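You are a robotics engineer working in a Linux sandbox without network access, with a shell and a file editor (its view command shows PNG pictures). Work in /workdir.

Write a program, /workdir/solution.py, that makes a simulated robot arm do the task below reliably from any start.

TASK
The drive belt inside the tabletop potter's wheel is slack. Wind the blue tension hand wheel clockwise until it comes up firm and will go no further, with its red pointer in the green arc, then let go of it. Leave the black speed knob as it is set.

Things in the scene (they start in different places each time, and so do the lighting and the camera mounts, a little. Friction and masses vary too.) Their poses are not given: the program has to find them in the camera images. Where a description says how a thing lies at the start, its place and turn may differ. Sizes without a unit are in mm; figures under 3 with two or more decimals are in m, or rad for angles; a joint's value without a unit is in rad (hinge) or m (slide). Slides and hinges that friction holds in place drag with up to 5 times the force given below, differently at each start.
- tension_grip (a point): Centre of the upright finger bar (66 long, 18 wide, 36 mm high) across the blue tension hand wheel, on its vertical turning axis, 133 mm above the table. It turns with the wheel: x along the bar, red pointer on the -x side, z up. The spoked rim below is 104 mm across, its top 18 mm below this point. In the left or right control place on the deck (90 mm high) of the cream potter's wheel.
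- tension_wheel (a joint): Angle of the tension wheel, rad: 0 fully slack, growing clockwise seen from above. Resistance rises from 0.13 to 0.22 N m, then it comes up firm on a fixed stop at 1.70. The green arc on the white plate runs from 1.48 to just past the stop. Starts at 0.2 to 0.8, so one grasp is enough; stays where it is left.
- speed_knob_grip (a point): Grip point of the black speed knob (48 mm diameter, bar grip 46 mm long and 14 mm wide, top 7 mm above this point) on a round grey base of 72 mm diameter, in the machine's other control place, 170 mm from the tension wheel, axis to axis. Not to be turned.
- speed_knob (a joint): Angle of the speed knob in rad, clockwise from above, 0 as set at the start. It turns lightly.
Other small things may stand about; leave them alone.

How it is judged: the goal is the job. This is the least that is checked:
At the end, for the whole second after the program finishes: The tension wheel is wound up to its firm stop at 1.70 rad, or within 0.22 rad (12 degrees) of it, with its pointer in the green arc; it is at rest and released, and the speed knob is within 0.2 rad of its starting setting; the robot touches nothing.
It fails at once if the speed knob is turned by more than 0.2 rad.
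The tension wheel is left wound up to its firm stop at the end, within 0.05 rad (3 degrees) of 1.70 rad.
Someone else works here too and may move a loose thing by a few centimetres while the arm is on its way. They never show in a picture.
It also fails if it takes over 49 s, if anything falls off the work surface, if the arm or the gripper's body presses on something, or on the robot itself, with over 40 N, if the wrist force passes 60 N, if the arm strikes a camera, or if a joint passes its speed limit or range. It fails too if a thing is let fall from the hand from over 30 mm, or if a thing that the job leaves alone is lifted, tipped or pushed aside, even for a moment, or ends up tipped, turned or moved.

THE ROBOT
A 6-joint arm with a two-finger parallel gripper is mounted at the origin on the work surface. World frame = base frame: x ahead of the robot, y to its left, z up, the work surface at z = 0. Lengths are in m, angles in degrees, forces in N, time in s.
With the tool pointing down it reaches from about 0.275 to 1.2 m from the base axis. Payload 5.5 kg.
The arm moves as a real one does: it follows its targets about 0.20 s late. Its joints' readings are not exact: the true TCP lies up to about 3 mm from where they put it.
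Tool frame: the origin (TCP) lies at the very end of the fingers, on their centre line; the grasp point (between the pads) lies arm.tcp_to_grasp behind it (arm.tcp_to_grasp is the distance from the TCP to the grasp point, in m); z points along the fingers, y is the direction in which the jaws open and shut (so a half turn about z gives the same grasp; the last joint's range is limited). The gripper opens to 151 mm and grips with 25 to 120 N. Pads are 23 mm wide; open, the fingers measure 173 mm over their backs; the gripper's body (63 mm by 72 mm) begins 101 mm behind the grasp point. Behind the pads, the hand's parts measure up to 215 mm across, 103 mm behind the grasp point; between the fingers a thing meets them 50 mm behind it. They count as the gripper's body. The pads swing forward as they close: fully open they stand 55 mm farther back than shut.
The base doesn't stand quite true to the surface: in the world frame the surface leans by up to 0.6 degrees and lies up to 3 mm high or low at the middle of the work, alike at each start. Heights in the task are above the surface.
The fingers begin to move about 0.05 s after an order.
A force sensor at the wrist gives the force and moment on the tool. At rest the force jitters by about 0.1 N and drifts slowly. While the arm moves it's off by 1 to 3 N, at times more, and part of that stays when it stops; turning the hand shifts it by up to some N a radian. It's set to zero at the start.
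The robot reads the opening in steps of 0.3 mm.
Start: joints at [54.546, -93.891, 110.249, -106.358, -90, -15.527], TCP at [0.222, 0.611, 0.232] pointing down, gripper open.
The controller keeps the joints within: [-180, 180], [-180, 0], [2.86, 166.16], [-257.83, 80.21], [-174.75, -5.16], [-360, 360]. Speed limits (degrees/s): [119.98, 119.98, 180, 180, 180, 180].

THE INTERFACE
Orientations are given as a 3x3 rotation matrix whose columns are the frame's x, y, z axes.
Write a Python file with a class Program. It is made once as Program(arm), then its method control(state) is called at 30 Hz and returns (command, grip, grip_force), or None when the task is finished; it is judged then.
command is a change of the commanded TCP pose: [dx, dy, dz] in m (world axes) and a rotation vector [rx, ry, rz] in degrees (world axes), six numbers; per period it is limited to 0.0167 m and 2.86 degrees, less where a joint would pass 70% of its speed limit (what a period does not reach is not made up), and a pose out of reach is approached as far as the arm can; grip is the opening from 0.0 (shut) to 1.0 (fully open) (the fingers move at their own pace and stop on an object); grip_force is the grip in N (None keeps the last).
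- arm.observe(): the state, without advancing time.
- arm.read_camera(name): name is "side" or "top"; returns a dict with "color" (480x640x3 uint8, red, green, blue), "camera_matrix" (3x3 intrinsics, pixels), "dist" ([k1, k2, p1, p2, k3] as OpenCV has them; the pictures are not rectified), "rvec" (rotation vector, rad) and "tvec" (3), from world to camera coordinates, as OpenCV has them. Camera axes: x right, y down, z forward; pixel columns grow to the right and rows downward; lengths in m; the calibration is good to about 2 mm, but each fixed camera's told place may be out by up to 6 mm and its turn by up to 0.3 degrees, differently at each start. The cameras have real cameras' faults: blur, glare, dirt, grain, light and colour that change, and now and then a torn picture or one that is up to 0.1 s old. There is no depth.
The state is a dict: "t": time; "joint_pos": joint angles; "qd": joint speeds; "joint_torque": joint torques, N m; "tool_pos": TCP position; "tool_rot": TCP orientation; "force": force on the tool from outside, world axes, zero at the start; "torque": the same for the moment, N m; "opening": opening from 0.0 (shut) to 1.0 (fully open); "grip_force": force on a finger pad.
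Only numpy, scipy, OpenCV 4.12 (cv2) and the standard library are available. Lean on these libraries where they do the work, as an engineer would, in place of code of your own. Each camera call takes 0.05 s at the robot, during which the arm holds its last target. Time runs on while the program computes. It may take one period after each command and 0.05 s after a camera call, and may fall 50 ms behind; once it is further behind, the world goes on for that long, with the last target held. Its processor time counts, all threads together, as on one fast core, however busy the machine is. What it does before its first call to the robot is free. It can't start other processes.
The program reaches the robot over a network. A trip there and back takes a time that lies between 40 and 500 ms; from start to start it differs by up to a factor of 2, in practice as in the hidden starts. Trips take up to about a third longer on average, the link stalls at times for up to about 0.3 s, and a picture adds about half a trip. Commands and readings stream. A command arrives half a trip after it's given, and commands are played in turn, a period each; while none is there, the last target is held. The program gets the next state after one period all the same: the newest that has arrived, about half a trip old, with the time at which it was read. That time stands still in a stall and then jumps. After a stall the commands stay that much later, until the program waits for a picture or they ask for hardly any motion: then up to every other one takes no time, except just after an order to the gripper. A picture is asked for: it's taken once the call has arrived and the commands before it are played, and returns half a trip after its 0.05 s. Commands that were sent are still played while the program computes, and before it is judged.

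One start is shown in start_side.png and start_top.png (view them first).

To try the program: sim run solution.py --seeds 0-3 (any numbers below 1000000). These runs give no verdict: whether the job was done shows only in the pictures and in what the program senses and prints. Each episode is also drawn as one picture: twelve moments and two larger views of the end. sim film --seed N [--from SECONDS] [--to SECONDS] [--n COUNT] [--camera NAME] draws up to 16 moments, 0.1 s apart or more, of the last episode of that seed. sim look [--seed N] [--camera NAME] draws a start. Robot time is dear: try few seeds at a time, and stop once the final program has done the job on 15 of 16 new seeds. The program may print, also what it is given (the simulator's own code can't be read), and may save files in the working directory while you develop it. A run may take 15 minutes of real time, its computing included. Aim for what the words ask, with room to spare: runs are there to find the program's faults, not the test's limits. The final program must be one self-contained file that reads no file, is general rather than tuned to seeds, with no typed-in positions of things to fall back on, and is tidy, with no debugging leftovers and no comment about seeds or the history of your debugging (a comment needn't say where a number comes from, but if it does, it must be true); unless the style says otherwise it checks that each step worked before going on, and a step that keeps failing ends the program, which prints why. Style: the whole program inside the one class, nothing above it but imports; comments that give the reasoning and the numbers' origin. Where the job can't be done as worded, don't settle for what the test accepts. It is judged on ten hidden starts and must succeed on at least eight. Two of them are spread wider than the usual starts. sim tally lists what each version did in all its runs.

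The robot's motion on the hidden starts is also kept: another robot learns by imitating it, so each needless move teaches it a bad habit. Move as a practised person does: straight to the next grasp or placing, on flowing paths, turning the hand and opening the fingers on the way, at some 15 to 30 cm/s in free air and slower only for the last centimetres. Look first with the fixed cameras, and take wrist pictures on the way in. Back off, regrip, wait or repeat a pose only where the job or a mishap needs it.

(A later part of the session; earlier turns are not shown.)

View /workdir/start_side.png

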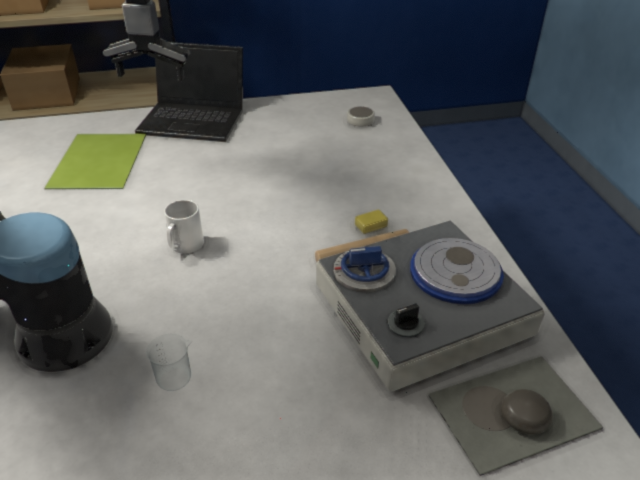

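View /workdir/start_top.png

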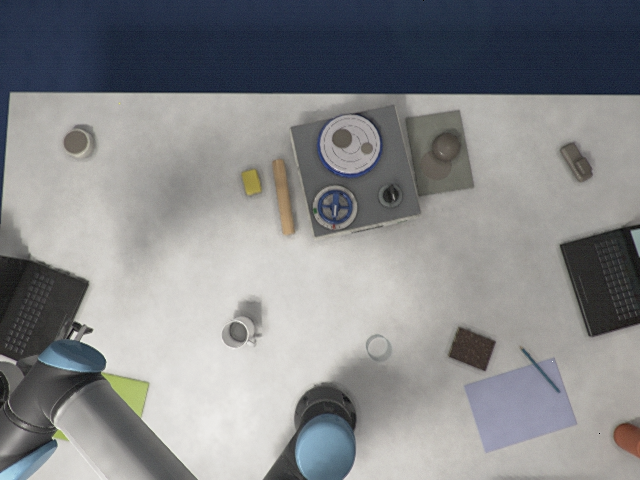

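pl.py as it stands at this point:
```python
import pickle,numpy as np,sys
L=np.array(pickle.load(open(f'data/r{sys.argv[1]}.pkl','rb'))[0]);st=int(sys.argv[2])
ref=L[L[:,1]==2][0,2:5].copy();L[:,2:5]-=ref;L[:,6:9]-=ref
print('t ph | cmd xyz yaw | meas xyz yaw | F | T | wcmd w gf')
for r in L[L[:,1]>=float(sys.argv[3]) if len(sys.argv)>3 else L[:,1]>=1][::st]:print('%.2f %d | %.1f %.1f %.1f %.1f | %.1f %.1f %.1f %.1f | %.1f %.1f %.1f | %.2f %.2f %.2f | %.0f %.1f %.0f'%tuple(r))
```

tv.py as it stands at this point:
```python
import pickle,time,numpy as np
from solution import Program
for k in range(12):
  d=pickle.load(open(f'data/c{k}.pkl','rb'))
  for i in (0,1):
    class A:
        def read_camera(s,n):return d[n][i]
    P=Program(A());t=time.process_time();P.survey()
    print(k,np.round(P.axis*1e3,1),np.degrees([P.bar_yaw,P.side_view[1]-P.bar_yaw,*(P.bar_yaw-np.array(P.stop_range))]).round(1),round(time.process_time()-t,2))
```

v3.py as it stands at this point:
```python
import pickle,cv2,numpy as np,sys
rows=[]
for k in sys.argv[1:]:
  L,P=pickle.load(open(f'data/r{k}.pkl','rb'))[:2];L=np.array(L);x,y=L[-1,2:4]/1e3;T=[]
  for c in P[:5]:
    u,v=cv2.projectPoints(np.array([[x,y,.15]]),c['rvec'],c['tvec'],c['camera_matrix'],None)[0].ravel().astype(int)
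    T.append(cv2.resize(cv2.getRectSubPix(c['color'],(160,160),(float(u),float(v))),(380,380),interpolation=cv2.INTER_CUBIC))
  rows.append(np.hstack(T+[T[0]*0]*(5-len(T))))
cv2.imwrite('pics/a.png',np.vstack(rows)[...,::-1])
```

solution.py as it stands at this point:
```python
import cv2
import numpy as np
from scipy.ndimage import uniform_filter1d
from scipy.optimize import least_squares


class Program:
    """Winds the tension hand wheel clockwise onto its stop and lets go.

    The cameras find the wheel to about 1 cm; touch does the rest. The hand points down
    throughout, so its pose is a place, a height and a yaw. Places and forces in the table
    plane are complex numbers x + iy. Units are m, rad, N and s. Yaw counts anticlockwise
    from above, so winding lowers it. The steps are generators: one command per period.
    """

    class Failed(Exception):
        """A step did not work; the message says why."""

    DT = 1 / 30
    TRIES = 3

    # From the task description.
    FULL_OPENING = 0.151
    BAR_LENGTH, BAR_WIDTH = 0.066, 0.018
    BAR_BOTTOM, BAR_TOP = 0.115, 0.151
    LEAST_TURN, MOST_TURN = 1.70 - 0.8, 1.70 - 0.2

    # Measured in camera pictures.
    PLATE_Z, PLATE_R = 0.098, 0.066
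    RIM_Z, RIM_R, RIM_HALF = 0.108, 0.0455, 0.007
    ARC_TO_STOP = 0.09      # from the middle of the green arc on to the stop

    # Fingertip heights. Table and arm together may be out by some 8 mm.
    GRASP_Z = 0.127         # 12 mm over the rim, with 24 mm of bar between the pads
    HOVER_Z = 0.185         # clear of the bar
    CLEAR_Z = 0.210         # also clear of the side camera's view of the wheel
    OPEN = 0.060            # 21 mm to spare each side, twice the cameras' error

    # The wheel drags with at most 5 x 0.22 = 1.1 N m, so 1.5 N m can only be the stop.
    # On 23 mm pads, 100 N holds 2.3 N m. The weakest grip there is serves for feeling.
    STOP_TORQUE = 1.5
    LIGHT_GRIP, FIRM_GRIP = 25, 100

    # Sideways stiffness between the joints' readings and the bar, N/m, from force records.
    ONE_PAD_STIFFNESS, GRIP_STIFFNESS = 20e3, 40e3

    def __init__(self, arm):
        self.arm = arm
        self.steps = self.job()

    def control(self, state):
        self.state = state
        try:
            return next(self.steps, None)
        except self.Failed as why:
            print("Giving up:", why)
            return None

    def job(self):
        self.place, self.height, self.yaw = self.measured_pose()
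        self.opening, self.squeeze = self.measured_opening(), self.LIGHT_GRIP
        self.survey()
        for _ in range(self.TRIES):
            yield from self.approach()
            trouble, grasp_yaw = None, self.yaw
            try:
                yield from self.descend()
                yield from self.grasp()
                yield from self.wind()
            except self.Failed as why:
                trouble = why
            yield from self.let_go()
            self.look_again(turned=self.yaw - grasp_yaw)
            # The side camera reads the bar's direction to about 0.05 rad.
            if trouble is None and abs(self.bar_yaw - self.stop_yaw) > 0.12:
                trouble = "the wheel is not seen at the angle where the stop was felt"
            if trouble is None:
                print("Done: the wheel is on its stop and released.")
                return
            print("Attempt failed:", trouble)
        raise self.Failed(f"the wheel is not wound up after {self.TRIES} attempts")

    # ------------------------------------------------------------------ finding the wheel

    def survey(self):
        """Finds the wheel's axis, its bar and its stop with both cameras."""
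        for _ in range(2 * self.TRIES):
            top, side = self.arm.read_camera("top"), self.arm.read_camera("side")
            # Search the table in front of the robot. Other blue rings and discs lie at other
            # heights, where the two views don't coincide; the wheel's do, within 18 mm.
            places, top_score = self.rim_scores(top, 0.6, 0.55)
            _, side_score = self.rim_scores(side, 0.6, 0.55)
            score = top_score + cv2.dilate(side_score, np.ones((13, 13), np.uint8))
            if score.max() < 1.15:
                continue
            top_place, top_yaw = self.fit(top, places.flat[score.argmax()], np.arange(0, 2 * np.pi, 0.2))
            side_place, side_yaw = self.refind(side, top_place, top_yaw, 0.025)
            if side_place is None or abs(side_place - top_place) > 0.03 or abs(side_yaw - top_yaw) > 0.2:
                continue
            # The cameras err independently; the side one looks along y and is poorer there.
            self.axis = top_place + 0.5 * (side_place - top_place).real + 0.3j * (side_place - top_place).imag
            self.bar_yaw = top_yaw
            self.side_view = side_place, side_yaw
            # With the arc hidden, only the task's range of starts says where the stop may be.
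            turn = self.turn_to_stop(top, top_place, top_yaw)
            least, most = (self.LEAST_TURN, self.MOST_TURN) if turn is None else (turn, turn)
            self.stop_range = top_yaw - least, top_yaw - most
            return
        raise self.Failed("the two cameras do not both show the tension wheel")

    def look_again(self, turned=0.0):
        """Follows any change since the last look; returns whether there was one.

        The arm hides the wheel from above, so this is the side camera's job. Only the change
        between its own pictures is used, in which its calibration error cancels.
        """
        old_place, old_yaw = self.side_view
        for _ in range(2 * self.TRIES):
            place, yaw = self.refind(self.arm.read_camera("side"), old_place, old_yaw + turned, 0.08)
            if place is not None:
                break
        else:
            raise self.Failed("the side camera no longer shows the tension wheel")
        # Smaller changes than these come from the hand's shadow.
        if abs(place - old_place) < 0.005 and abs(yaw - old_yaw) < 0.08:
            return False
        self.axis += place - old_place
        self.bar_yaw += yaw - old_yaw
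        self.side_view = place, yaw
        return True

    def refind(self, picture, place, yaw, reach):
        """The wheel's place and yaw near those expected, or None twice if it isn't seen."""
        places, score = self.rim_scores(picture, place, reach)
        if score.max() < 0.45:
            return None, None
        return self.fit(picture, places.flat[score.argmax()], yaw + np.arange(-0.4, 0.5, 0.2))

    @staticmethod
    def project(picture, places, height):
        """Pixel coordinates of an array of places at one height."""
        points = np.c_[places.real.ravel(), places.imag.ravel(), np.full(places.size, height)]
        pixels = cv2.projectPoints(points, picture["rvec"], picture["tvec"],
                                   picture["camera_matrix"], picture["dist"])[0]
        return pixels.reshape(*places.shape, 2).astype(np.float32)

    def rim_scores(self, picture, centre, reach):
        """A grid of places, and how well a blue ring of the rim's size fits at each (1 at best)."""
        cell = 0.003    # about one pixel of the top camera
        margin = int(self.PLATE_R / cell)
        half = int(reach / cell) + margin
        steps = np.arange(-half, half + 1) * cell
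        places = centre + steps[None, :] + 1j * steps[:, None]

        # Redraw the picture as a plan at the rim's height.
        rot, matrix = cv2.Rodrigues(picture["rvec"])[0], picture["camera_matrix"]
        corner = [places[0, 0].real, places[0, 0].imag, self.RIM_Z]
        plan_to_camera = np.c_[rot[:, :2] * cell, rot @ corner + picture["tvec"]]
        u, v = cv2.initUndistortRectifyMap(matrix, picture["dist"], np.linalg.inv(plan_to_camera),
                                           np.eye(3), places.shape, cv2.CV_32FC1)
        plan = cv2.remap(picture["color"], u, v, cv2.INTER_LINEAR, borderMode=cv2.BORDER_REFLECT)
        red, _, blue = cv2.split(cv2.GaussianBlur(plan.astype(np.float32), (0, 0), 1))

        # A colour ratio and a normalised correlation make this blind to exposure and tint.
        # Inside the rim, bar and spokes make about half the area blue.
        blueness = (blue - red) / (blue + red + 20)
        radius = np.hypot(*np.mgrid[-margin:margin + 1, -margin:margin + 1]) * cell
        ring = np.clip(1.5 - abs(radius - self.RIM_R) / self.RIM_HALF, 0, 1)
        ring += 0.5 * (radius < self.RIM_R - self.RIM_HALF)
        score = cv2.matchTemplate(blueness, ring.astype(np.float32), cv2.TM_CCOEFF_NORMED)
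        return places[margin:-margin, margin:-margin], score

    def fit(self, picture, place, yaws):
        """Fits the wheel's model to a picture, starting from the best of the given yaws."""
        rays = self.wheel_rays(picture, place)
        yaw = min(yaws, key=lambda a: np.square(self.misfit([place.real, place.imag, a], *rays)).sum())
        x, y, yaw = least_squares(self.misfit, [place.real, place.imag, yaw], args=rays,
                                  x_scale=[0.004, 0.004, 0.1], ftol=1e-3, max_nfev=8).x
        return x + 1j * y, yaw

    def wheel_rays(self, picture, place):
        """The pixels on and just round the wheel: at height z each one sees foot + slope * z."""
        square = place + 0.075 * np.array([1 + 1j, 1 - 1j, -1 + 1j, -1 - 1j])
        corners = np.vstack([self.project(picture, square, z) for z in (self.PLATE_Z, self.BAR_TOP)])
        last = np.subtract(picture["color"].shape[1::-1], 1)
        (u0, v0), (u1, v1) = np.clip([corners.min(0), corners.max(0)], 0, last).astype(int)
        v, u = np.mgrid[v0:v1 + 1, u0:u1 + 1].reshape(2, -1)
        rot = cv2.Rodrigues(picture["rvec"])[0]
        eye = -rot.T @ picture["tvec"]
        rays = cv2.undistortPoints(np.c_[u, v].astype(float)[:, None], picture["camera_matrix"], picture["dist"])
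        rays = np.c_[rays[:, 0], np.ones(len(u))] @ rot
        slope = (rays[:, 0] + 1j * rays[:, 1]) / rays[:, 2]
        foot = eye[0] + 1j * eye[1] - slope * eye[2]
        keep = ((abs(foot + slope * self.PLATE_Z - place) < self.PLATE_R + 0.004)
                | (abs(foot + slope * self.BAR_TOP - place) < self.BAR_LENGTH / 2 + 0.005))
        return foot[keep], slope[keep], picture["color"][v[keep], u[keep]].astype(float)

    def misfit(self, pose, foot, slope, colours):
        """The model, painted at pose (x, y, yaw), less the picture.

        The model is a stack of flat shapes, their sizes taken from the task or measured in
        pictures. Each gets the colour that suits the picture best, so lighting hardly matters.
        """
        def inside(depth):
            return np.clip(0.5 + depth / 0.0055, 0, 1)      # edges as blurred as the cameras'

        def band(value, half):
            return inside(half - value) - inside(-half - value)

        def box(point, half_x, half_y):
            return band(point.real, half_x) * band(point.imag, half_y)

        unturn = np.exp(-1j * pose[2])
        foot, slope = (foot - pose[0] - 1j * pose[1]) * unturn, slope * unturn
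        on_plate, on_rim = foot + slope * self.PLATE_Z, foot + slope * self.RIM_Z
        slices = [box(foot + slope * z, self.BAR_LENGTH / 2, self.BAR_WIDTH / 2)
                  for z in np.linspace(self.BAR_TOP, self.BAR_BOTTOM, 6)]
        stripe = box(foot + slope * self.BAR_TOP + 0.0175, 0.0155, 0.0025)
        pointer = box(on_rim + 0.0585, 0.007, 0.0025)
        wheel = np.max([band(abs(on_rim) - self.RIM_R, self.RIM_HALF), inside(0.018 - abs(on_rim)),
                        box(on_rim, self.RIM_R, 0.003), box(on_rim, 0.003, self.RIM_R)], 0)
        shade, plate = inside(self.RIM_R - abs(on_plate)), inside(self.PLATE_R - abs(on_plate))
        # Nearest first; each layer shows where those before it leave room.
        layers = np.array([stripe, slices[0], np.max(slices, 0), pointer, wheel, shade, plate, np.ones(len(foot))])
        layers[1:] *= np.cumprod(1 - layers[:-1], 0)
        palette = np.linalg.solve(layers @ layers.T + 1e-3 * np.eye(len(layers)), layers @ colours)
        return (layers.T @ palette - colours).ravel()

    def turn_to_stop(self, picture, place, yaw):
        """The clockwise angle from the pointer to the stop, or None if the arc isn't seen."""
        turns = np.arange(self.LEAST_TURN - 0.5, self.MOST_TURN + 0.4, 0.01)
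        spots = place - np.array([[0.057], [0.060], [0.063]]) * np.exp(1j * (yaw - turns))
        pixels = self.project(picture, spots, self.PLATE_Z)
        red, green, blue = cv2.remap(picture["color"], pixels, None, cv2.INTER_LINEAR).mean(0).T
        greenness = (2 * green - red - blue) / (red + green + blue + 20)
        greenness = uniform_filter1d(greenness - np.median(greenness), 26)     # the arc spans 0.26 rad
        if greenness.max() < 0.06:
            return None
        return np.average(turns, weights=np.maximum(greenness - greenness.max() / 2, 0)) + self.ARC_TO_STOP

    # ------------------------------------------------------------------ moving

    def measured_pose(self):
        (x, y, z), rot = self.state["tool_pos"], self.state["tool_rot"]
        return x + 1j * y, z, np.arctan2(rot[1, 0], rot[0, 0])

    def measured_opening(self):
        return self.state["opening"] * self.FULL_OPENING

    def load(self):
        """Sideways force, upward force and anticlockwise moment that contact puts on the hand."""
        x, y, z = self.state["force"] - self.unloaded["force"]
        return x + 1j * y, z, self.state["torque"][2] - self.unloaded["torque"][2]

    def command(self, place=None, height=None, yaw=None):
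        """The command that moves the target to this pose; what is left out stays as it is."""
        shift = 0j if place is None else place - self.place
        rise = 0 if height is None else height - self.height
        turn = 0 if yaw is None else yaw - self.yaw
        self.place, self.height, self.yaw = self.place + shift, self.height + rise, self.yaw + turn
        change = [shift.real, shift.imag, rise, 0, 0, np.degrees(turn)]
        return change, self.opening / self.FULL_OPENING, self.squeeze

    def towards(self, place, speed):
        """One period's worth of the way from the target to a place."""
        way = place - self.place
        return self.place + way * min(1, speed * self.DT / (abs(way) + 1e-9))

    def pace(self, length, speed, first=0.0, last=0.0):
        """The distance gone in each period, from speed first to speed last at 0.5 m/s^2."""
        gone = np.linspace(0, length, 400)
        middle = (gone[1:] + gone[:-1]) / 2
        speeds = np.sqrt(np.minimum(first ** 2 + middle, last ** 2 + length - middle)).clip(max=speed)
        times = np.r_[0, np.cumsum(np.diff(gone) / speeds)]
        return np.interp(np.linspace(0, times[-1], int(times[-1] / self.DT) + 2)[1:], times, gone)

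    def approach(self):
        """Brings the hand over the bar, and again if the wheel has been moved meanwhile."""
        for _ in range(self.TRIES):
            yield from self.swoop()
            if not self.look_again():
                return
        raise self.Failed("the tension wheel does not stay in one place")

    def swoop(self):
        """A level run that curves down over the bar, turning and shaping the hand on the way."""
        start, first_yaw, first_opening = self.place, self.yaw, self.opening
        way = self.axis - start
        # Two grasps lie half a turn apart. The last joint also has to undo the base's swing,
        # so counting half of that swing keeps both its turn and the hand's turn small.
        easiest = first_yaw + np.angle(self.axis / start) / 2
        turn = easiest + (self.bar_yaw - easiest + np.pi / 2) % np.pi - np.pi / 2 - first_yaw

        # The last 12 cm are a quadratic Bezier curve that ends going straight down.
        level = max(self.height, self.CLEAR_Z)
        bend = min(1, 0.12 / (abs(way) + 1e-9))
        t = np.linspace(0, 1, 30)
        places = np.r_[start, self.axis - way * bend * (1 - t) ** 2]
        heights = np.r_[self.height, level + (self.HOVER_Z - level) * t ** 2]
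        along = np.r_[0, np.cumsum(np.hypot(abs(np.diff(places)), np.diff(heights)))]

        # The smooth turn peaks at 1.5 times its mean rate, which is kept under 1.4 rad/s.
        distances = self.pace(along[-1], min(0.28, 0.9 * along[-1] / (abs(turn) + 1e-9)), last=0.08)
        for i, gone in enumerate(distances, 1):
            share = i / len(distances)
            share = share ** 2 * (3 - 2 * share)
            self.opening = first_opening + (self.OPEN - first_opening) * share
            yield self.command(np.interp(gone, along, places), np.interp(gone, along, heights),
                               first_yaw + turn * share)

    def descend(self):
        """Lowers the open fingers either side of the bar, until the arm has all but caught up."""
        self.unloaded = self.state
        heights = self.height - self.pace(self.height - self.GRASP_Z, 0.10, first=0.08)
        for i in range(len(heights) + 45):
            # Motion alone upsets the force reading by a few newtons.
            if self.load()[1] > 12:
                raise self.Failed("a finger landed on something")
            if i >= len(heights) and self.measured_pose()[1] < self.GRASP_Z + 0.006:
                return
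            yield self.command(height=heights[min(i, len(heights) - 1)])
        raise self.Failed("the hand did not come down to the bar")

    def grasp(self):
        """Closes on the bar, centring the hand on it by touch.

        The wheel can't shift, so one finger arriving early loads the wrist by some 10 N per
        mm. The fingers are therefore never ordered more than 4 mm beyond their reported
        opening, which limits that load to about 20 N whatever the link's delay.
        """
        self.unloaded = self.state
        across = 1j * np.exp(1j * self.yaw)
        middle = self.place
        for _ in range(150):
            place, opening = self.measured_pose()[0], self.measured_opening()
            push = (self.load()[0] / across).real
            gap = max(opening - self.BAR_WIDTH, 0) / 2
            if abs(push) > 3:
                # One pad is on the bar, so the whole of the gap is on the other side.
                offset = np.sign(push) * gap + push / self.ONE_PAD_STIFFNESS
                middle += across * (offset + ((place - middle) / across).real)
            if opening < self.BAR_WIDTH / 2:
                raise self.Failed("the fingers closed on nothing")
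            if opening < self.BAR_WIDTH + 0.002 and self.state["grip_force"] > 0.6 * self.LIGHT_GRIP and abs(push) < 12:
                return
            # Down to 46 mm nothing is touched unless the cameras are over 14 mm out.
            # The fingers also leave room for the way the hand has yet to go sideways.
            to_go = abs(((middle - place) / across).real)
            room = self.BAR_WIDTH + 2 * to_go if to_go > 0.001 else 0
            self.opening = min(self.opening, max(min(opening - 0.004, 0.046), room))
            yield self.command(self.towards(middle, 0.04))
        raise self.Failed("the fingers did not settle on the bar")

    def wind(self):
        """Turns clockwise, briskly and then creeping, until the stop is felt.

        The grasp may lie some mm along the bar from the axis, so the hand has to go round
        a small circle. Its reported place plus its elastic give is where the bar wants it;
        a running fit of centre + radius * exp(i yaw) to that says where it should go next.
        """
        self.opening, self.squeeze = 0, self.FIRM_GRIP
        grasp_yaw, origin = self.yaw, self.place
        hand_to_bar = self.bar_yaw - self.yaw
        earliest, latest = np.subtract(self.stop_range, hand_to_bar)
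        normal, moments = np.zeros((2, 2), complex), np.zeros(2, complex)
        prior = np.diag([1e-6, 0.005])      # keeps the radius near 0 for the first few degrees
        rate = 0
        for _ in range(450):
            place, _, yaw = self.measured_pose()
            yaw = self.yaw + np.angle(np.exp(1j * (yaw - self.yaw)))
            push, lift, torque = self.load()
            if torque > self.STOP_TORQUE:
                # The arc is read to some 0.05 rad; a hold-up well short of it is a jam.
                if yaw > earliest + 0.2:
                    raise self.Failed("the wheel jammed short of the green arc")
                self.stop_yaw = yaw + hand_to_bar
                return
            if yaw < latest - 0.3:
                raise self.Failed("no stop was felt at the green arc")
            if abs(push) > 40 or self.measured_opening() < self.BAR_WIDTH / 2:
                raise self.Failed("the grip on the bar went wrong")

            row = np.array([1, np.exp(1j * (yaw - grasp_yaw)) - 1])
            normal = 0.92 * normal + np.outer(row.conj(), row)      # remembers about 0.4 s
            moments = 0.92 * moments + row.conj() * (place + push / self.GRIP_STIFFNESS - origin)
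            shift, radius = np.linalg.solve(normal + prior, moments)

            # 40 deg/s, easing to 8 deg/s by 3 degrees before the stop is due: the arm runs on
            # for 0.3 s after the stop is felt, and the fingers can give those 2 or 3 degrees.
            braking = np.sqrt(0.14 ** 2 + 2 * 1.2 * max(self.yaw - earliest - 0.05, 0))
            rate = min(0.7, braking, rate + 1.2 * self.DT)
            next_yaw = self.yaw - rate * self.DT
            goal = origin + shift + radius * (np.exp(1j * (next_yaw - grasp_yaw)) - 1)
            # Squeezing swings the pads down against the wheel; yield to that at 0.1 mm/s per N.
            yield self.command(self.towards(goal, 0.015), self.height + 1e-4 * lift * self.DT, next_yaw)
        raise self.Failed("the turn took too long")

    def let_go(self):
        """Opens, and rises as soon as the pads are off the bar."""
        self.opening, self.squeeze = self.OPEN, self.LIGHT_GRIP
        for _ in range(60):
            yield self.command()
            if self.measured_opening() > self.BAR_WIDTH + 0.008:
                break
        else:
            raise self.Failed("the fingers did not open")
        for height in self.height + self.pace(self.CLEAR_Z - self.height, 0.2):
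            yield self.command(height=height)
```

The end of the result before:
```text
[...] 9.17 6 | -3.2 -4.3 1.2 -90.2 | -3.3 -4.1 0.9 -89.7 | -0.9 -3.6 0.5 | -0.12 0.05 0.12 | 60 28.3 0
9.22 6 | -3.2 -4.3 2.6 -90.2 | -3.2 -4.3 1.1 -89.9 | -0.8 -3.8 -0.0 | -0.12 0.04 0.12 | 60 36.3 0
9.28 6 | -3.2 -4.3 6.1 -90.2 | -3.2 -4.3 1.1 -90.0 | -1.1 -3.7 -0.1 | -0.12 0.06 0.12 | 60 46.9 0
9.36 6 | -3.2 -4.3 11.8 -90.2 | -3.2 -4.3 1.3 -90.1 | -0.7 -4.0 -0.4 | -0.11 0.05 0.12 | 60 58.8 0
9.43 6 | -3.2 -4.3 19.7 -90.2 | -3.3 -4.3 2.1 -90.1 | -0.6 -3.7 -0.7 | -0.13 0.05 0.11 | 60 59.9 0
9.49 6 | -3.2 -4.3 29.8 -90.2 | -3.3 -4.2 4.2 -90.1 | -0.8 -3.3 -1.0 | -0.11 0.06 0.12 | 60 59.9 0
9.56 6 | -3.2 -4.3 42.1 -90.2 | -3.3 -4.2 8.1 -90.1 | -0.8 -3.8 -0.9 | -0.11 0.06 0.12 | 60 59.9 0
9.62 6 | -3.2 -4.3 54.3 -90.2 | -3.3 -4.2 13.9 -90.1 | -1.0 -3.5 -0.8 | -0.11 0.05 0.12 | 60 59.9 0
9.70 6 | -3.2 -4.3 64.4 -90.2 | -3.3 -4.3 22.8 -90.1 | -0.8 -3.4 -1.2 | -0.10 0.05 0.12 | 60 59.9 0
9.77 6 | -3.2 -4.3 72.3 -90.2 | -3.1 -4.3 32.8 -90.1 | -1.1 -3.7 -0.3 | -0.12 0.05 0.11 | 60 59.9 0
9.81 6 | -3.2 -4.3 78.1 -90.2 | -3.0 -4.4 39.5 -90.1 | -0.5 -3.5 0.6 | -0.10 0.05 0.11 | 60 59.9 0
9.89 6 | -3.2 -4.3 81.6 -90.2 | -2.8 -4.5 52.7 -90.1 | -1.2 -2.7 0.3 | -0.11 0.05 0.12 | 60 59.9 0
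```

```bash
cd /workdir; cat > ty.py <<'E'
import pickle,numpy as np,sys
src=open('solution.py').read()
def test(name,*reps):
    s=src
    for a,b in reps:
        assert a in s,a; s=s.replace(a,b)
    g={};exec(s,g);E=[]
    for k in range(12):
        d=pickle.load(open(f'data/c{k}.pkl','rb'))
        class A:
            def read_camera(s,n):return d[n][0]
        P=g['Program'](A());P.survey();E.append(P.side_view[1]-P.bar_yaw)
    F=[]
    for k in range(4):
        L,p=pickle.load(open(f'data/r{k}.pkl','rb'));L=np.array(L)
        class A:
            def read_camera(s,n):return p[n=='side']
        P=g['Program'](A());P.survey()
        F.append(P.refind(p[2],P.side_view[0],P.bar_yaw,.08)[1]-P.bar_yaw)
        F.append(P.refind(p[3],P.side_view[0],P.stop_range[0],.08)[1]-P.stop_range[0])
    print(name,np.degrees(E).round(1),np.degrees(F).round(1),np.degrees(np.r_[E,F]).std().round(2))
np.set_printoptions(linewidth=200)
test('base')
test('tol',('ftol=1e-3, max_nfev=8','ftol=1e-5, max_nfev=20'))
sq=('keep]].astype(float)','keep]].astype(float)**.5')
test('sqrt',sq)
test('z',('0.098, 0.066','0.094, 0.066'))
test('z2',('on_rim + 0.0585','foot+slope*.104 + 0.0585'))
ch=('picture["color"][v[keep], u[keep]].astype(float)','picture["color"][v[keep], u[keep]].astype(float)@np.array([[1,1,1],[-3,0,3],[1.5,-3,1.5]]).T')
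test('chroma',ch)
test('chroma z',ch,('0.098, 0.066','0.094, 0.066'))
test('bar',('np.array([stripe, slices[0], np.max(slices, 0),','np.array([stripe, slices[0], np.max(slices, 0)*inside((foot+slope*.133).real), np.max(slices, 0),'))
L=np.array(pickle.load(open('data/r1.pkl','rb'))[0]);print(L[L[:,1]<2,-1].max())
E
OMP_NUM_THREADS=1 python3 ty.py; python3 v3.py 1 2 3
```

View /workdir/pics/a.png

```text
base [-0.4  0.4 -3.5 -1.7 -1.3 -1.7  5.1 -3.  -0.4 -0.1 -1.4 -0.7] [-0.7  2.1  1.   1.7  0.1  0.2 -3.4  0.8] 1.95
tol [-0.5  0.5 -3.6 -2.3 -1.  -1.7  5.1 -3.4 -0.2 -0.8 -1.9 -1. ] [-0.9  2.4  1.1  1.9 -0.1  0.3 -3.5  0.9] 2.06
sqrt [-0.2  0.3 -2.9 -1.3 -0.8 -1.5  2.2 -3.1 -0.1 -0.2 -1.6 -0.5] [-0.4  2.9  0.7  1.5 -0.1  0.1 -2.8  0.3] 1.52
z [ 1.5  7.9 -3.3 -1.2 -1.7  2.3  4.8 -0.3  0.5  1.2  1.   1.3] [ 1.3  1.8  2.2  2.7  6.5  4.  -3.3  1.3] 2.78
z2 [-0.6 -0.4 -3.  -1.9 -3.  -3.2  7.3 -3.2 -1.6 -2.2 -1.8 -2.3] [-1.1  2.2 -1.4  1.3 -0.9  0.1 -2.9  1.1] 2.41
chroma [ 0.2  0.7 -3.  -0.6 -1.  -0.3  1.1 -1.   0.3  0.3 -0.1 -0.4] [-0.1  1.5  0.9  1.2  0.5  0.9 -3.1  0.7] 1.21
chroma z [ 1.6  4.4 -3.   0.1 -1.7  1.8  1.1  0.2  0.5  0.9  1.   0.4] [ 1.4  1.2  2.   1.8  3.6  3.3 -3.   1.2] 1.83
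bar [-0.4  0.  -3.2 -1.9 -0.6 -1.9  7.  -3.1 -0.9 -0.1 -1.7 -1.1] [-0.7  2.3  0.7  2.2 -0.2  0.2 -3.2  0.4] 2.25
0.0
```

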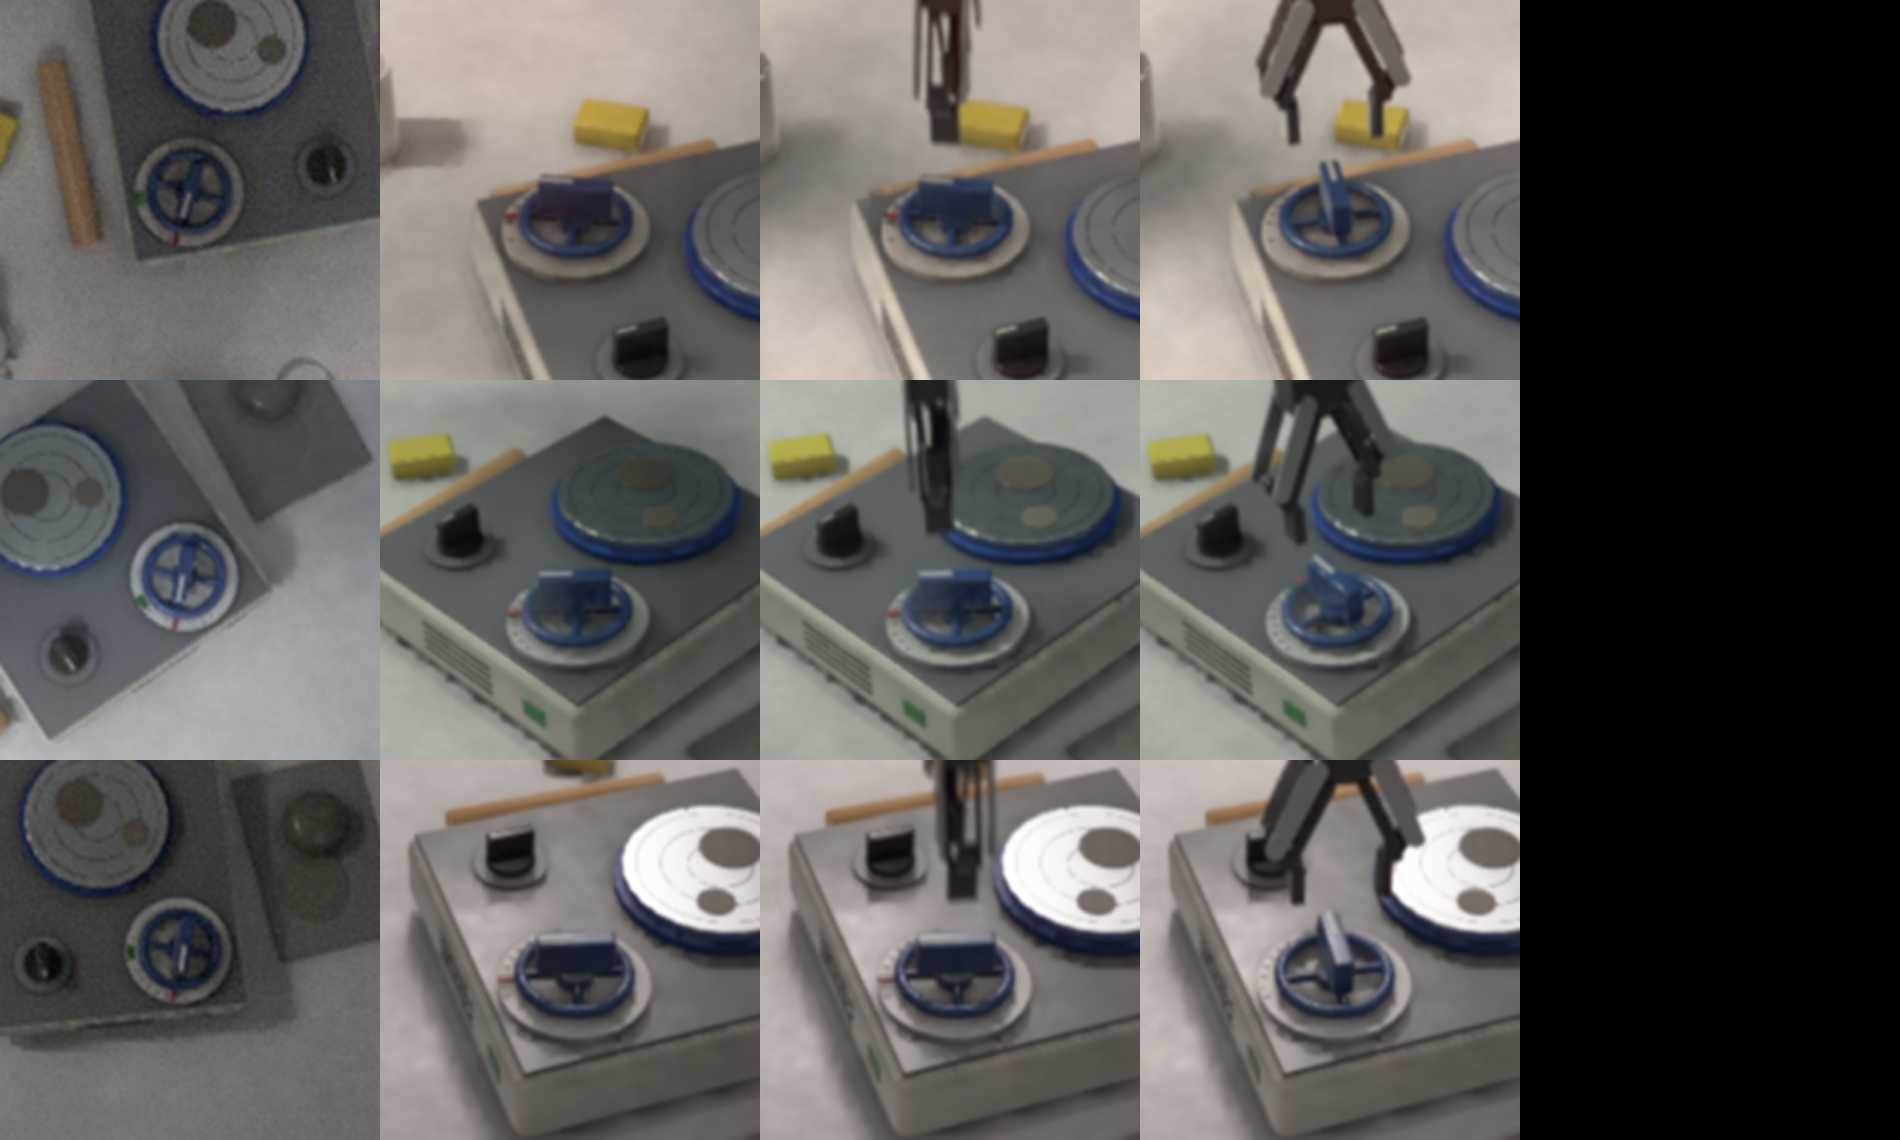

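```bash
cd /workdir; python3 - <<'E'
s=open('solution.py').read()
def R(a,b):
    global s
    assert s.count(a)==1,a; s=s.replace(a,b)
R('''        return foot[keep], slope[keep], picture["color"][v[keep], u[keep]].astype(float)
''','''        # Brightness and two colour differences, which count extra as shadows change them less.
        mix = np.array([[1, 1, 1], [-3, 0, 3], [1.5, -3, 1.5]])
        return foot[keep], slope[keep], picture["color"][v[keep], u[keep]] @ mix.T
''')
R('''            # The side camera reads the bar's direction to about 0.05 rad.
            if trouble is None and abs(self.bar_yaw - self.stop_yaw) > 0.12:''','''            # Two side views may each misread the bar's direction by 0.06 rad.
            if trouble is None and abs(self.bar_yaw - self.stop_yaw) > 0.15:''')
R('''        # Smaller changes than these come from the hand's shadow.
        if abs(place - old_place) < 0.005 and abs(yaw - old_yaw) < 0.08:''','''        # The hand's shadow can cause changes smaller than these, and the grasp absorbs them.
        if abs(place - old_place) < 0.005 and abs(yaw - old_yaw) < 0.10:''')
R('''        between its own pictures is used, in which its calibration error cancels.
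''','''        between its own pictures is used, in which its calibration error cancels. turned is
        how far the hand has turned the wheel meanwhile.
''')
R('''            yield from self.swoop()
            if not self.look_again():
                return
''','''            yield from self.swoop()
            bar_yaw = self.bar_yaw
            if not self.look_again():
                return
            # The hand has not touched it, so the whole machine has moved, stop and all.
            self.stop_range += self.bar_yaw - bar_yaw
''')
R("self.stop_range = top_yaw - least, top_yaw - most","self.stop_range = top_yaw - np.array([least, most])")
R("np.subtract(self.stop_range, hand_to_bar)","self.stop_range - hand_to_bar")
R("level = max(self.height, self.CLEAR_Z)\n        bend","bend")
R("np.r_[self.height, level + (self.HOVER_Z - level) * t ** 2]","self.height + (self.HOVER_Z - self.height) * np.r_[0, t ** 2]")
R("self.GRASP_Z + 0.006:","self.GRASP_Z + 0.012:")
R('''        self.unloaded = self.state
        across =''','''        across =''')
R('''            push = (self.load()[0] / across).real
            gap = max(opening - self.BAR_WIDTH, 0) / 2
            if abs(push) > 3:
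                # One pad is on the bar, so the whole of the gap is on the other side.
''','''            pad_force = self.state["grip_force"]
            # The sensor's zero shifts as the arm stops, so renew it until the fingers close in.
            if opening > self.OPEN - 0.004 and pad_force < 0.5:
                self.unloaded = self.state
            push = (self.load()[0] / across).real
            if pad_force >= 0.5 and abs(push) > 3:
                # One pad is on the bar, so the whole of the gap is on the other side.
                gap = max(opening - self.BAR_WIDTH, 0) / 2
''')
R('''self.state["grip_force"] > 0.6 * self.LIGHT_GRIP and abs(push) < 12:
''','''pad_force > 0.6 * self.LIGHT_GRIP and abs(push) < 12:
                self.axis = middle
''')
R("self.opening, self.squeeze = 0, self.FIRM_GRIP\n","self.opening = 0\n")
R('''            # Squeezing swings the pads down against the wheel; yield to that at 0.1 mm/s per N.
''','''            # Squeezing swings the pads down along the bar, so the grip firms up over half a
            # second and the hand yields upward at 0.1 mm/s per N.
            self.squeeze = min(self.FIRM_GRIP, self.squeeze + 5)
''')
R('''        self.opening, self.squeeze = self.OPEN, self.LIGHT_GRIP
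        for _ in range(60):
''','''        # Easing the squeeze first keeps the pads from tugging at the bar as they swing back.
        while self.squeeze > self.LIGHT_GRIP:
            self.squeeze = max(self.LIGHT_GRIP, self.squeeze - 15)
            yield self.command()
        self.opening = self.OPEN
        for _ in range(60):
''')
open('solution.py','w').write(s)
E
OMP_NUM_THREADS=1 python3 tv.py | awk 'NR%2'; mk(){ (cat solution.py tail.py; echo "OFFSET=$1") > dev.py; }; mk 0.011+0.008j;  sim run dev.py --seeds 1,9 | grep -v drawn; python3 pl.py 4 2 2
```

```text
0 (492.6-221.5j) [3.109e+02 2.000e-01 6.440e+01 6.440e+01] 0.22
1 (487.5+55.2j) [348.2   0.7  54.1  54.1] 0.17
2 (592.1-122j) [352.3  -3.   84.5  84.5] 0.18
3 (524.3-117.8j) [320.2  -0.6  62.5  62.5] 0.14
4 (451.4+206.4j) [339.8  -1.   86.8  86.8] 0.19
5 (597.3+26.7j) [ 3.385e+02 -3.000e-01  7.930e+01  7.930e+01] 0.16
6 (462.9-10.7j) [344.7   1.1  71.9  71.9] 0.16
7 (449.3+1.4j) [297.6  -1.   69.8  69.8] 0.16
8 (446.9+167j) [3.284e+02 3.000e-01 7.190e+01 7.190e+01] 0.17
9 (568-37.7j) [ 8.6  0.3 84.9 84.9] 0.15
10 (508.4-92.7j) [ 3.246e+02 -1.000e-01  6.330e+01  6.330e+01] 0.18
11 (430.5+1.2j) [335.1  -0.4  82.8  82.8] 0.16
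seed 1: ran (10.93 s)
  peaks (forces smoothed over 0.04 s; joint_speed as a share of its limit): {'wrist_N': 21.18, 'joint_speed': 0.29}
  printed:
    refind d=(5.3-14.3j) dyaw=0.7 score 0.65 cpu 0.048
    axis (0.5+0.061j) yaw 348 turn [54.1 54.1]
    refind d=(0.1-0.2j) dyaw=-0.1 score 0.67 cpu 0.044
    centring -15.2
    stop felt 0.4 deg past prediction
    refind d=(0.1-0.2j) dyaw=2.7 score 0.70 cpu 0.048
    seen-felt 0.4
    Done: the wheel is on its stop and released.
    r4 ph0 t0.0 F4 T0.0; ph1 t3.0 F4 T0.0; ph2 t4.0 F14 T0.1; ph4 t5.8 F24 T1.4; ph6 t8.2 F30 T3.0;
seed 9: ran (12.16 s)
  peaks (forces smoothed over 0.04 s; joint_speed as a share of its limit): {'wrist_N': 23.91, 'joint_speed': 0.28}
  printed:
    refind d=(-12.4+0.4j) dyaw=0.3 score 0.72 cpu 0.052
    axis (0.578-0.028j) yaw 9 turn [84.9 84.9]
    refind d=(-0+0.1j) dyaw=0.0 score 0.75 cpu 0.028
    centring -12.8
    stop felt 0.0 deg past prediction
    refind d=(0.1+0.3j) dyaw=3.0 score 0.79 cpu 0.051
    seen-felt 0.6
    Done: the wheel is on its stop and released.
    r5 ph0 t0.0 F3 T0.0; ph1 t3.4 F2 T0.0; ph2 t4.4 F14 T0.1; ph4 t6.3 F18 T1.3; ph6 t9.4 F29 T3.0;
2 run
t ph | cmd xyz yaw | meas xyz yaw | F | T | wcmd w gf
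3.95 2 | 0.0 0.0 0.0 -11.8 | 0.0 -0.0 9.9 -11.8 | -3.1 0.1 -1.4 | -0.00 0.04 -0.01 | 46 59.9 0
4.03 2 | 0.0 0.0 0.0 -11.8 | -0.1 0.0 4.9 -11.8 | -2.7 0.6 -0.9 | -0.00 0.04 -0.02 | 46 59.9 0
4.10 2 | 0.0 0.0 0.0 -11.8 | -0.1 0.0 2.5 -11.8 | -2.8 0.5 -0.9 | -0.01 0.04 -0.01 | 46 59.9 0
4.17 2 | 0.0 0.0 0.0 -11.8 | -0.1 0.0 1.3 -11.8 | -2.8 0.4 -0.6 | -0.01 0.02 -0.01 | 46 51.0 0
4.23 2 | -0.3 -1.3 0.0 -11.8 | -0.0 -0.7 0.9 -11.8 | -8.0 -8.4 7.6 | -3.30 2.21 -0.01 | 46 46.3 4
4.30 2 | -0.8 -3.9 0.0 -11.8 | 0.1 -0.7 0.7 -11.8 | -7.8 -7.5 7.6 | -3.19 2.04 -0.01 | 46 46.0 4
4.36 2 | -1.4 -6.5 0.0 -11.8 | 0.1 -0.8 0.6 -11.8 | -6.9 -6.5 7.0 | -2.88 1.80 -0.01 | 46 46.0 4
4.43 2 | -1.9 -9.1 0.0 -11.8 | 0.0 -1.2 0.4 -11.8 | -2.4 0.7 0.2 | 0.10 -0.00 -0.02 | 46 46.0 0
4.49 2 | -2.4 -11.7 0.0 -11.8 | -0.4 -2.2 0.1 -11.8 | -2.6 0.8 -0.1 | 0.04 0.03 -0.02 | 44 46.0 0
4.57 2 | -3.0 -14.4 0.0 -11.8 | -0.9 -4.4 0.0 -11.8 | -2.3 0.6 -0.1 | 0.03 0.03 -0.01 | 42 46.0 0
4.63 2 | -3.1 -14.8 0.0 -11.8 | -1.4 -6.7 0.0 -11.8 | -2.0 0.5 -0.0 | -0.01 0.03 -0.03 | 41 45.2 0
4.68 2 | -3.1 -14.8 0.0 -11.8 | -1.8 -8.5 0.0 -11.8 | -2.3 0.4 -0.2 | 0.00 0.04 -0.01 | 39 42.7 0
4.76 2 | -3.1 -14.8 0.0 -11.8 | -2.3 -11.1 0.0 -11.8 | -2.4 -0.2 0.0 | -0.06 0.04 -0.01 | 38 42.2 0
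4.83 2 | -3.1 -14.8 0.0 -11.8 | -2.7 -13.0 0.0 -11.8 | -2.6 0.2 0.2 | -0.05 0.04 -0.02 | 36 40.2 0
4.90 2 | -3.1 -14.8 0.0 -11.8 | -2.9 -13.9 -0.0 -11.8 | -2.7 0.1 0.3 | -0.04 0.04 -0.01 | 34 38.3 0
4.97 2 | -3.1 -14.8 0.0 -11.8 | -3.0 -14.3 0.0 -11.8 | -2.7 -0.0 -0.1 | -0.02 0.04 -0.01 | 33 37.4 0
5.03 2 | -3.1 -14.8 0.0 -11.8 | -3.0 -14.6 0.0 -11.8 | -2.6 0.2 0.0 | -0.01 0.03 -0.01 | 31 35.2 0
5.08 2 | -3.1 -14.8 0.0 -11.8 | -3.1 -14.7 0.0 -11.8 | -2.7 0.5 0.1 | -0.02 0.04 -0.02 | 30 34.4 0
5.17 2 | -3.1 -14.8 0.0 -11.8 | -3.1 -14.8 0.0 -11.8 | -2.6 0.4 -0.1 | 0.00 0.04 -0.01 | 28 32.5 0
5.22 2 | -3.1 -14.8 0.0 -11.8 | -3.1 -14.8 0.0 -11.8 | -2.6 0.3 0.2 | -0.01 0.03 -0.01 | 27 30.5 0
5.30 2 | -3.1 -14.8 0.0 -11.8 | -3.1 -14.8 -0.0 -11.8 | -2.5 0.3 0.1 | -0.00 0.03 -0.02 | 26 29.7 0
5.37 2 | -3.1 -14.8 0.0 -11.8 | -3.1 -14.8 0.0 -11.8 | -2.5 0.5 0.4 | 0.00 0.03 -0.01 | 23 27.5 0
5.42 2 | -3.1 -14.8 0.0 -11.8 | -3.1 -14.8 0.0 -11.8 | -2.5 0.3 0.0 | -0.01 0.03 -0.02 | 23 26.6 0
5.50 2 | -3.1 -14.8 0.0 -11.8 | -3.1 -14.8 0.0 -11.8 | -2.5 0.2 0.1 | 0.00 0.02 -0.01 | 21 24.7 0
5.55 2 | -3.1 -14.8 0.0 -11.8 | -3.1 -14.8 0.0 -11.8 | -2.6 0.4 0.2 | -0.01 0.03 -0.01 | 19 23.0 0
5.63 2 | -3.1 -14.8 0.0 -11.8 | -3.1 -14.8 0.0 -11.8 | -2.3 0.4 0.2 | -0.01 0.03 -0.01 | 18 21.9 0
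5.70 2 | -3.1 -14.8 0.0 -11.8 | -3.1 -14.8 0.0 -11.8 | -2.5 0.3 0.1 | -0.02 0.03 -0.01 | 16 19.7 0
5.77 2 | -3.1 -14.8 0.0 -11.8 | -3.1 -14.8 -0.0 -11.8 | -2.8 0.4 0.1 | -0.01 0.03 -0.02 | 15 18.9 0
5.83 4 | -3.1 -14.8 0.0 -11.8 | -3.0 -14.8 0.1 -11.8 | -5.6 2.0 5.6 | 0.61 1.15 0.15 | 0 17.5 16
5.90 4 | -3.1 -14.7 0.0 -12.0 | -3.0 -14.8 0.2 -11.8 | -5.6 2.0 5.5 | 0.63 1.19 0.14 | 0 16.9 25
5.97 4 | -3.1 -14.7 0.1 -12.5 | -3.0 -14.8 0.3 -11.8 | -8.3 2.6 7.8 | 0.83 2.17 0.15 | 0 16.4 35
6.03 4 | -3.1 -14.7 0.2 -13.4 | -3.0 -14.7 0.3 -11.8 | -9.2 2.1 9.9 | 0.82 2.60 0.17 | 0 16.1 45
6.10 4 | -3.1 -14.7 0.2 -14.5 | -3.0 -14.7 0.4 -11.9 | -10.3 2.4 11.4 | 0.77 3.04 0.18 | 0 15.5 55
6.17 4 | -3.1 -14.7 0.3 -16.0 | -3.0 -14.7 0.5 -12.3 | -11.3 1.7 12.4 | 0.65 3.42 0.18 | 0 15.0 65
6.23 4 | -3.2 -14.7 0.4 -17.7 | -3.0 -14.8 0.6 -12.8 | -12.3 1.6 13.5 | 0.36 3.79 0.19 | 0 14.4 76
6.29 4 | -3.2 -14.8 0.5 -19.8 | -3.0 -14.9 0.7 -13.6 | -12.2 0.2 18.5 | -0.08 3.83 0.20 | 0 13.9 87
6.36 4 | -3.4 -15.0 0.6 -22.2 | -3.0 -15.0 0.8 -14.7 | -13.3 -1.2 19.5 | -0.65 4.21 0.22 | 0 13.3 98
6.43 4 | -3.6 -15.4 0.8 -24.8 | -3.1 -15.1 0.9 -16.3 | -12.5 -3.0 14.9 | -1.55 3.96 0.24 | 0 12.8 102
6.50 4 | -3.7 -16.0 0.9 -27.5 | -3.1 -15.4 1.0 -18.0 | -11.6 -6.1 12.0 | -2.42 3.54 0.25 | 0 12.8 102
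6.57 4 | -3.9 -16.7 0.9 -30.1 | -3.3 -15.6 1.0 -20.1 | -10.4 -6.6 9.6 | -2.95 2.96 0.26 | 0 12.8 102
6.63 4 | -4.1 -17.1 1.0 -32.8 | -3.4 -15.9 1.0 -22.4 | -8.7 -7.2 7.3 | -3.06 2.41 0.27 | 0 12.8 102
6.69 4 | -4.3 -17.6 1.1 -35.5 | -3.5 -16.3 1.0 -24.5 | -8.4 -6.7 6.5 | -2.76 2.04 0.25 | 0 12.8 102
6.75 4 | -4.5 -18.0 1.1 -38.2 | -3.7 -16.6 1.1 -26.8 | -6.9 -5.0 4.8 | -2.33 1.72 0.24 | 0 12.8 102
6.83 4 | -4.8 -18.3 1.1 -40.8 | -3.9 -17.1 1.1 -30.0 | -6.5 -3.0 2.4 | -1.71 1.35 0.23 | 0 12.8 102
6.90 4 | -5.1 -18.7 1.2 -43.5 | -4.1 -17.4 1.1 -32.7 | -5.6 -2.2 2.1 | -1.31 1.10 0.21 | 0 12.8 103
6.97 4 | -5.3 -19.0 1.2 -46.2 | -4.4 -17.8 1.1 -35.3 | -5.4 -1.0 2.2 | -1.00 0.86 0.22 | 0 12.8 103
7.03 4 | -5.6 -19.3 1.2 -48.9 | -4.6 -18.1 1.1 -37.6 | -4.9 -0.7 1.2 | -0.81 0.69 0.20 | 0 12.8 103
7.10 4 | -6.0 -19.5 1.2 -51.5 | -4.9 -18.4 1.1 -40.6 | -4.5 0.1 0.6 | -0.63 0.49 0.19 | 0 12.8 103
7.17 4 | -6.3 -19.8 1.2 -54.1 | -5.1 -18.7 1.1 -43.3 | -4.0 0.8 -0.3 | -0.52 0.33 0.19 | 0 12.8 103
7.23 4 | -6.6 -20.0 1.2 -56.5 | -5.4 -19.0 1.1 -46.0 | -3.3 0.3 -1.0 | -0.45 0.17 0.19 | 0 12.8 103
7.30 4 | -6.8 -20.1 1.2 -58.4 | -5.7 -19.3 1.1 -48.7 | -3.3 0.4 -1.4 | -0.40 0.08 0.19 | 0 12.8 103
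7.37 4 | -7.0 -20.2 1.2 -60.1 | -6.0 -19.5 1.1 -51.3 | -3.3 0.9 -0.7 | -0.37 -0.03 0.19 | 0 12.8 103
7.43 4 | -7.2 -20.3 1.2 -61.5 | -6.3 -19.7 1.1 -53.7 | -2.5 1.4 -1.2 | -0.34 -0.08 0.18 | 0 12.8 103
7.50 4 | -7.3 -20.4 1.2 -62.5 | -6.6 -19.9 1.1 -55.9 | -2.6 1.4 -1.0 | -0.31 -0.13 0.17 | 0 12.8 103
7.57 4 | -7.4 -20.4 1.2 -63.2 | -6.8 -20.1 1.1 -57.9 | -2.8 1.5 -1.7 | -0.29 -0.17 0.18 | 0 12.8 103
7.63 4 | -7.5 -20.5 1.2 -63.7 | -7.0 -20.2 1.1 -59.6 | -2.3 1.7 -1.6 | -0.29 -0.19 0.18 | 0 12.8 103
7.71 4 | -7.6 -20.5 1.2 -64.2 | -7.2 -20.3 1.1 -61.1 | -2.0 1.8 -1.5 | -0.27 -0.21 0.18 | 0 12.8 103
7.77 4 | -7.6 -20.5 1.2 -64.8 | -7.3 -20.4 1.1 -62.0 | -2.2 1.6 -1.1 | -0.28 -0.21 0.17 | 0 12.8 103
7.83 4 | -7.7 -20.6 1.2 -65.3 | -7.4 -20.4 1.1 -62.8 | -2.5 2.0 -1.3 | -0.28 -0.22 0.17 | 0 12.8 103
7.90 4 | -7.8 -20.6 1.2 -65.8 | -7.5 -20.5 1.1 -63.5 | -2.3 1.8 -1.4 | -0.27 -0.19 0.17 | 0 12.8 103
7.95 4 | -7.9 -20.6 1.2 -66.4 | -7.6 -20.5 1.1 -64.0 | -2.0 1.7 -1.3 | -0.28 -0.19 0.17 | 0 12.8 103
8.03 4 | -7.9 -20.7 1.2 -66.9 | -7.7 -20.6 1.1 -64.7 | -2.3 1.9 -1.3 | -0.29 -0.17 0.18 | 0 12.8 103
8.10 4 | -8.0 -20.7 1.2 -67.5 | -7.7 -20.6 1.1 -65.2 | -1.5 2.0 -1.9 | -0.21 -0.60 0.64 | 0 12.8 103
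8.17 4 | -8.1 -20.7 1.2 -68.0 | -7.7 -20.6 1.2 -65.8 | -0.2 2.2 -2.9 | -0.19 -0.96 1.17 | 0 12.8 104
8.22 6 | -8.1 -20.7 1.2 -68.5 | -7.7 -20.6 1.2 -66.2 | 0.2 2.3 -3.3 | -0.16 -1.31 1.61 | 0 12.8 105
8.30 6 | -8.1 -20.7 1.2 -68.5 | -7.8 -20.6 1.2 -66.8 | 1.0 2.4 -3.7 | -0.13 -1.62 2.08 | 0 12.8 107
8.37 6 | -8.1 -20.7 1.2 -68.5 | -7.8 -20.6 1.2 -67.3 | 1.0 2.3 -3.5 | -0.10 -1.66 2.45 | 0 12.8 111
8.43 6 | -8.1 -20.7 1.2 -68.5 | -7.8 -20.6 1.2 -67.8 | 1.9 2.6 -4.2 | -0.09 -1.85 2.74 | 60 12.8 112
8.50 6 | -8.1 -20.7 1.2 -68.5 | -7.8 -20.6 1.2 -68.1 | 2.2 2.5 -4.0 | -0.09 -1.91 2.92 | 60 12.8 114
8.57 6 | -8.1 -20.7 1.2 -68.5 | -8.0 -20.5 0.9 -68.3 | 10.5 5.7 -27.4 | 1.01 -5.21 1.33 | 60 16.6 44
8.63 6 | -8.1 -20.7 1.2 -68.5 | -8.3 -20.5 0.7 -68.4 | -3.5 2.2 0.3 | -0.05 0.05 -0.05 | 60 26.9 0
8.70 6 | -8.1 -20.7 2.6 -68.5 | -8.1 -20.7 1.1 -68.5 | -3.3 2.2 0.2 | 0.00 0.04 -0.05 | 60 37.7 0
8.77 6 | -8.1 -20.7 6.1 -68.5 | -8.1 -20.7 1.1 -68.5 | -3.1 2.0 0.2 | 0.00 0.04 -0.05 | 60 48.3 0
8.83 6 | -8.1 -20.7 11.8 -68.5 | -8.1 -20.7 1.3 -68.5 | -3.3 2.2 0.1 | 0.00 0.03 -0.05 | 60 58.8 0
8.90 6 | -8.1 -20.7 19.7 -68.5 | -8.2 -20.7 2.1 -68.5 | -3.3 2.1 -0.6 | -0.01 0.03 -0.06 | 60 59.9 0
8.97 6 | -8.1 -20.7 29.8 -68.5 | -8.3 -20.7 4.2 -68.5 | -3.3 2.0 -0.8 | 0.01 0.04 -0.06 | 60 59.9 0
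9.03 6 | -8.1 -20.7 42.1 -68.5 | -8.3 -20.7 7.5 -68.5 | -3.2 1.7 -1.2 | 0.00 0.04 -0.05 | 60 59.9 0
9.10 6 | -8.1 -20.7 54.3 -68.5 | -8.3 -20.7 13.8 -68.5 | -3.4 1.8 -1.0 | -0.00 0.04 -0.05 | 60 59.9 0
9.17 6 | -8.1 -20.7 64.4 -68.5 | -8.2 -20.7 21.7 -68.5 | -3.4 2.1 -1.0 | 0.00 0.04 -0.04 | 60 59.9 0
9.23 6 | -8.1 -20.7 72.3 -68.5 | -8.1 -20.7 31.5 -68.5 | -2.8 2.3 -0.2 | 0.00 0.04 -0.06 | 60 59.9 0
9.30 6 | -8.1 -20.7 78.1 -68.5 | -7.9 -20.8 42.2 -68.5 | -2.7 2.6 0.2 | 0.00 0.04 -0.05 | 60 59.9 0
9.37 6 | -8.1 -20.7 81.6 -68.5 | -7.7 -20.8 52.7 -68.5 | -3.1 1.6 0.5 | 0.00 0.02 -0.05 | 60 59.9 0
```

```bash
cd /workdir; python3 - <<'E'
s=open('solution.py').read()
i=s.index("        # Easing the squeeze");j=s.index("        for _ in range(60):")
s=s[:i]+"        self.opening, self.squeeze = self.OPEN, self.LIGHT_GRIP\n"+s[j:]
open('solution.py','w').write(s)
E
(cat solution.py tail.py; cat <<'E'
OFFSET=0
_C=Program
class Program(_C):
    once=True
    def turn_to_stop(s,*a):return None
    def survey(s):
        super().survey();d=.03-.025j;s.axis+=d;s.side_view=(s.side_view[0]+d,s.side_view[1])
    def wind(s):
        for i,c in enumerate(super().wind()):
            yield c
            if s.once and i==30:
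                s.once=False;raise s.Failed('injected')
E
) > dev2.py; sim run dev2.py --seeds 4
```

```text
seed 4: ran (20.17 s)
  peaks (forces smoothed over 0.04 s; joint_speed as a share of its limit): {'wrist_N': 18.99, 'joint_speed': 0.26}
  printed:
    refind d=(0.3-0.7j) dyaw=-0.3 score 0.74 cpu 0.056
    axis (0.597+0.027j) yaw 339 turn [51.6 85.9]
    refind d=(-30.1+24.8j) dyaw=0.2 score 0.74 cpu 0.068
    refind d=(-0.1+0.3j) dyaw=-0.0 score 0.74 cpu 0.064
    centring 0.0
    refind d=-0.1j dyaw=4.9 score 0.73 cpu 0.084
    Attempt failed: injected
    refind d=0j dyaw=-0.3 score 0.72 cpu 0.076
    centring 2.0
    stop felt 28.2 deg past prediction
    refind d=(0.3+0.7j) dyaw=4.5 score 0.77 cpu 0.072
    seen-felt 1.7
    Done: the wheel is on its stop and released.
    r6 ph0 t0.0 F4 T0.0; ph1 t4.0 F3 T0.0; ph2 t5.2 F17 T0.1; ph4 t6.9 F20 T1.3; ph6 t7.9 F31 T2.7;
seed 4 drawn, picture: /workdir/pics/film_19_4.png
1 run
```

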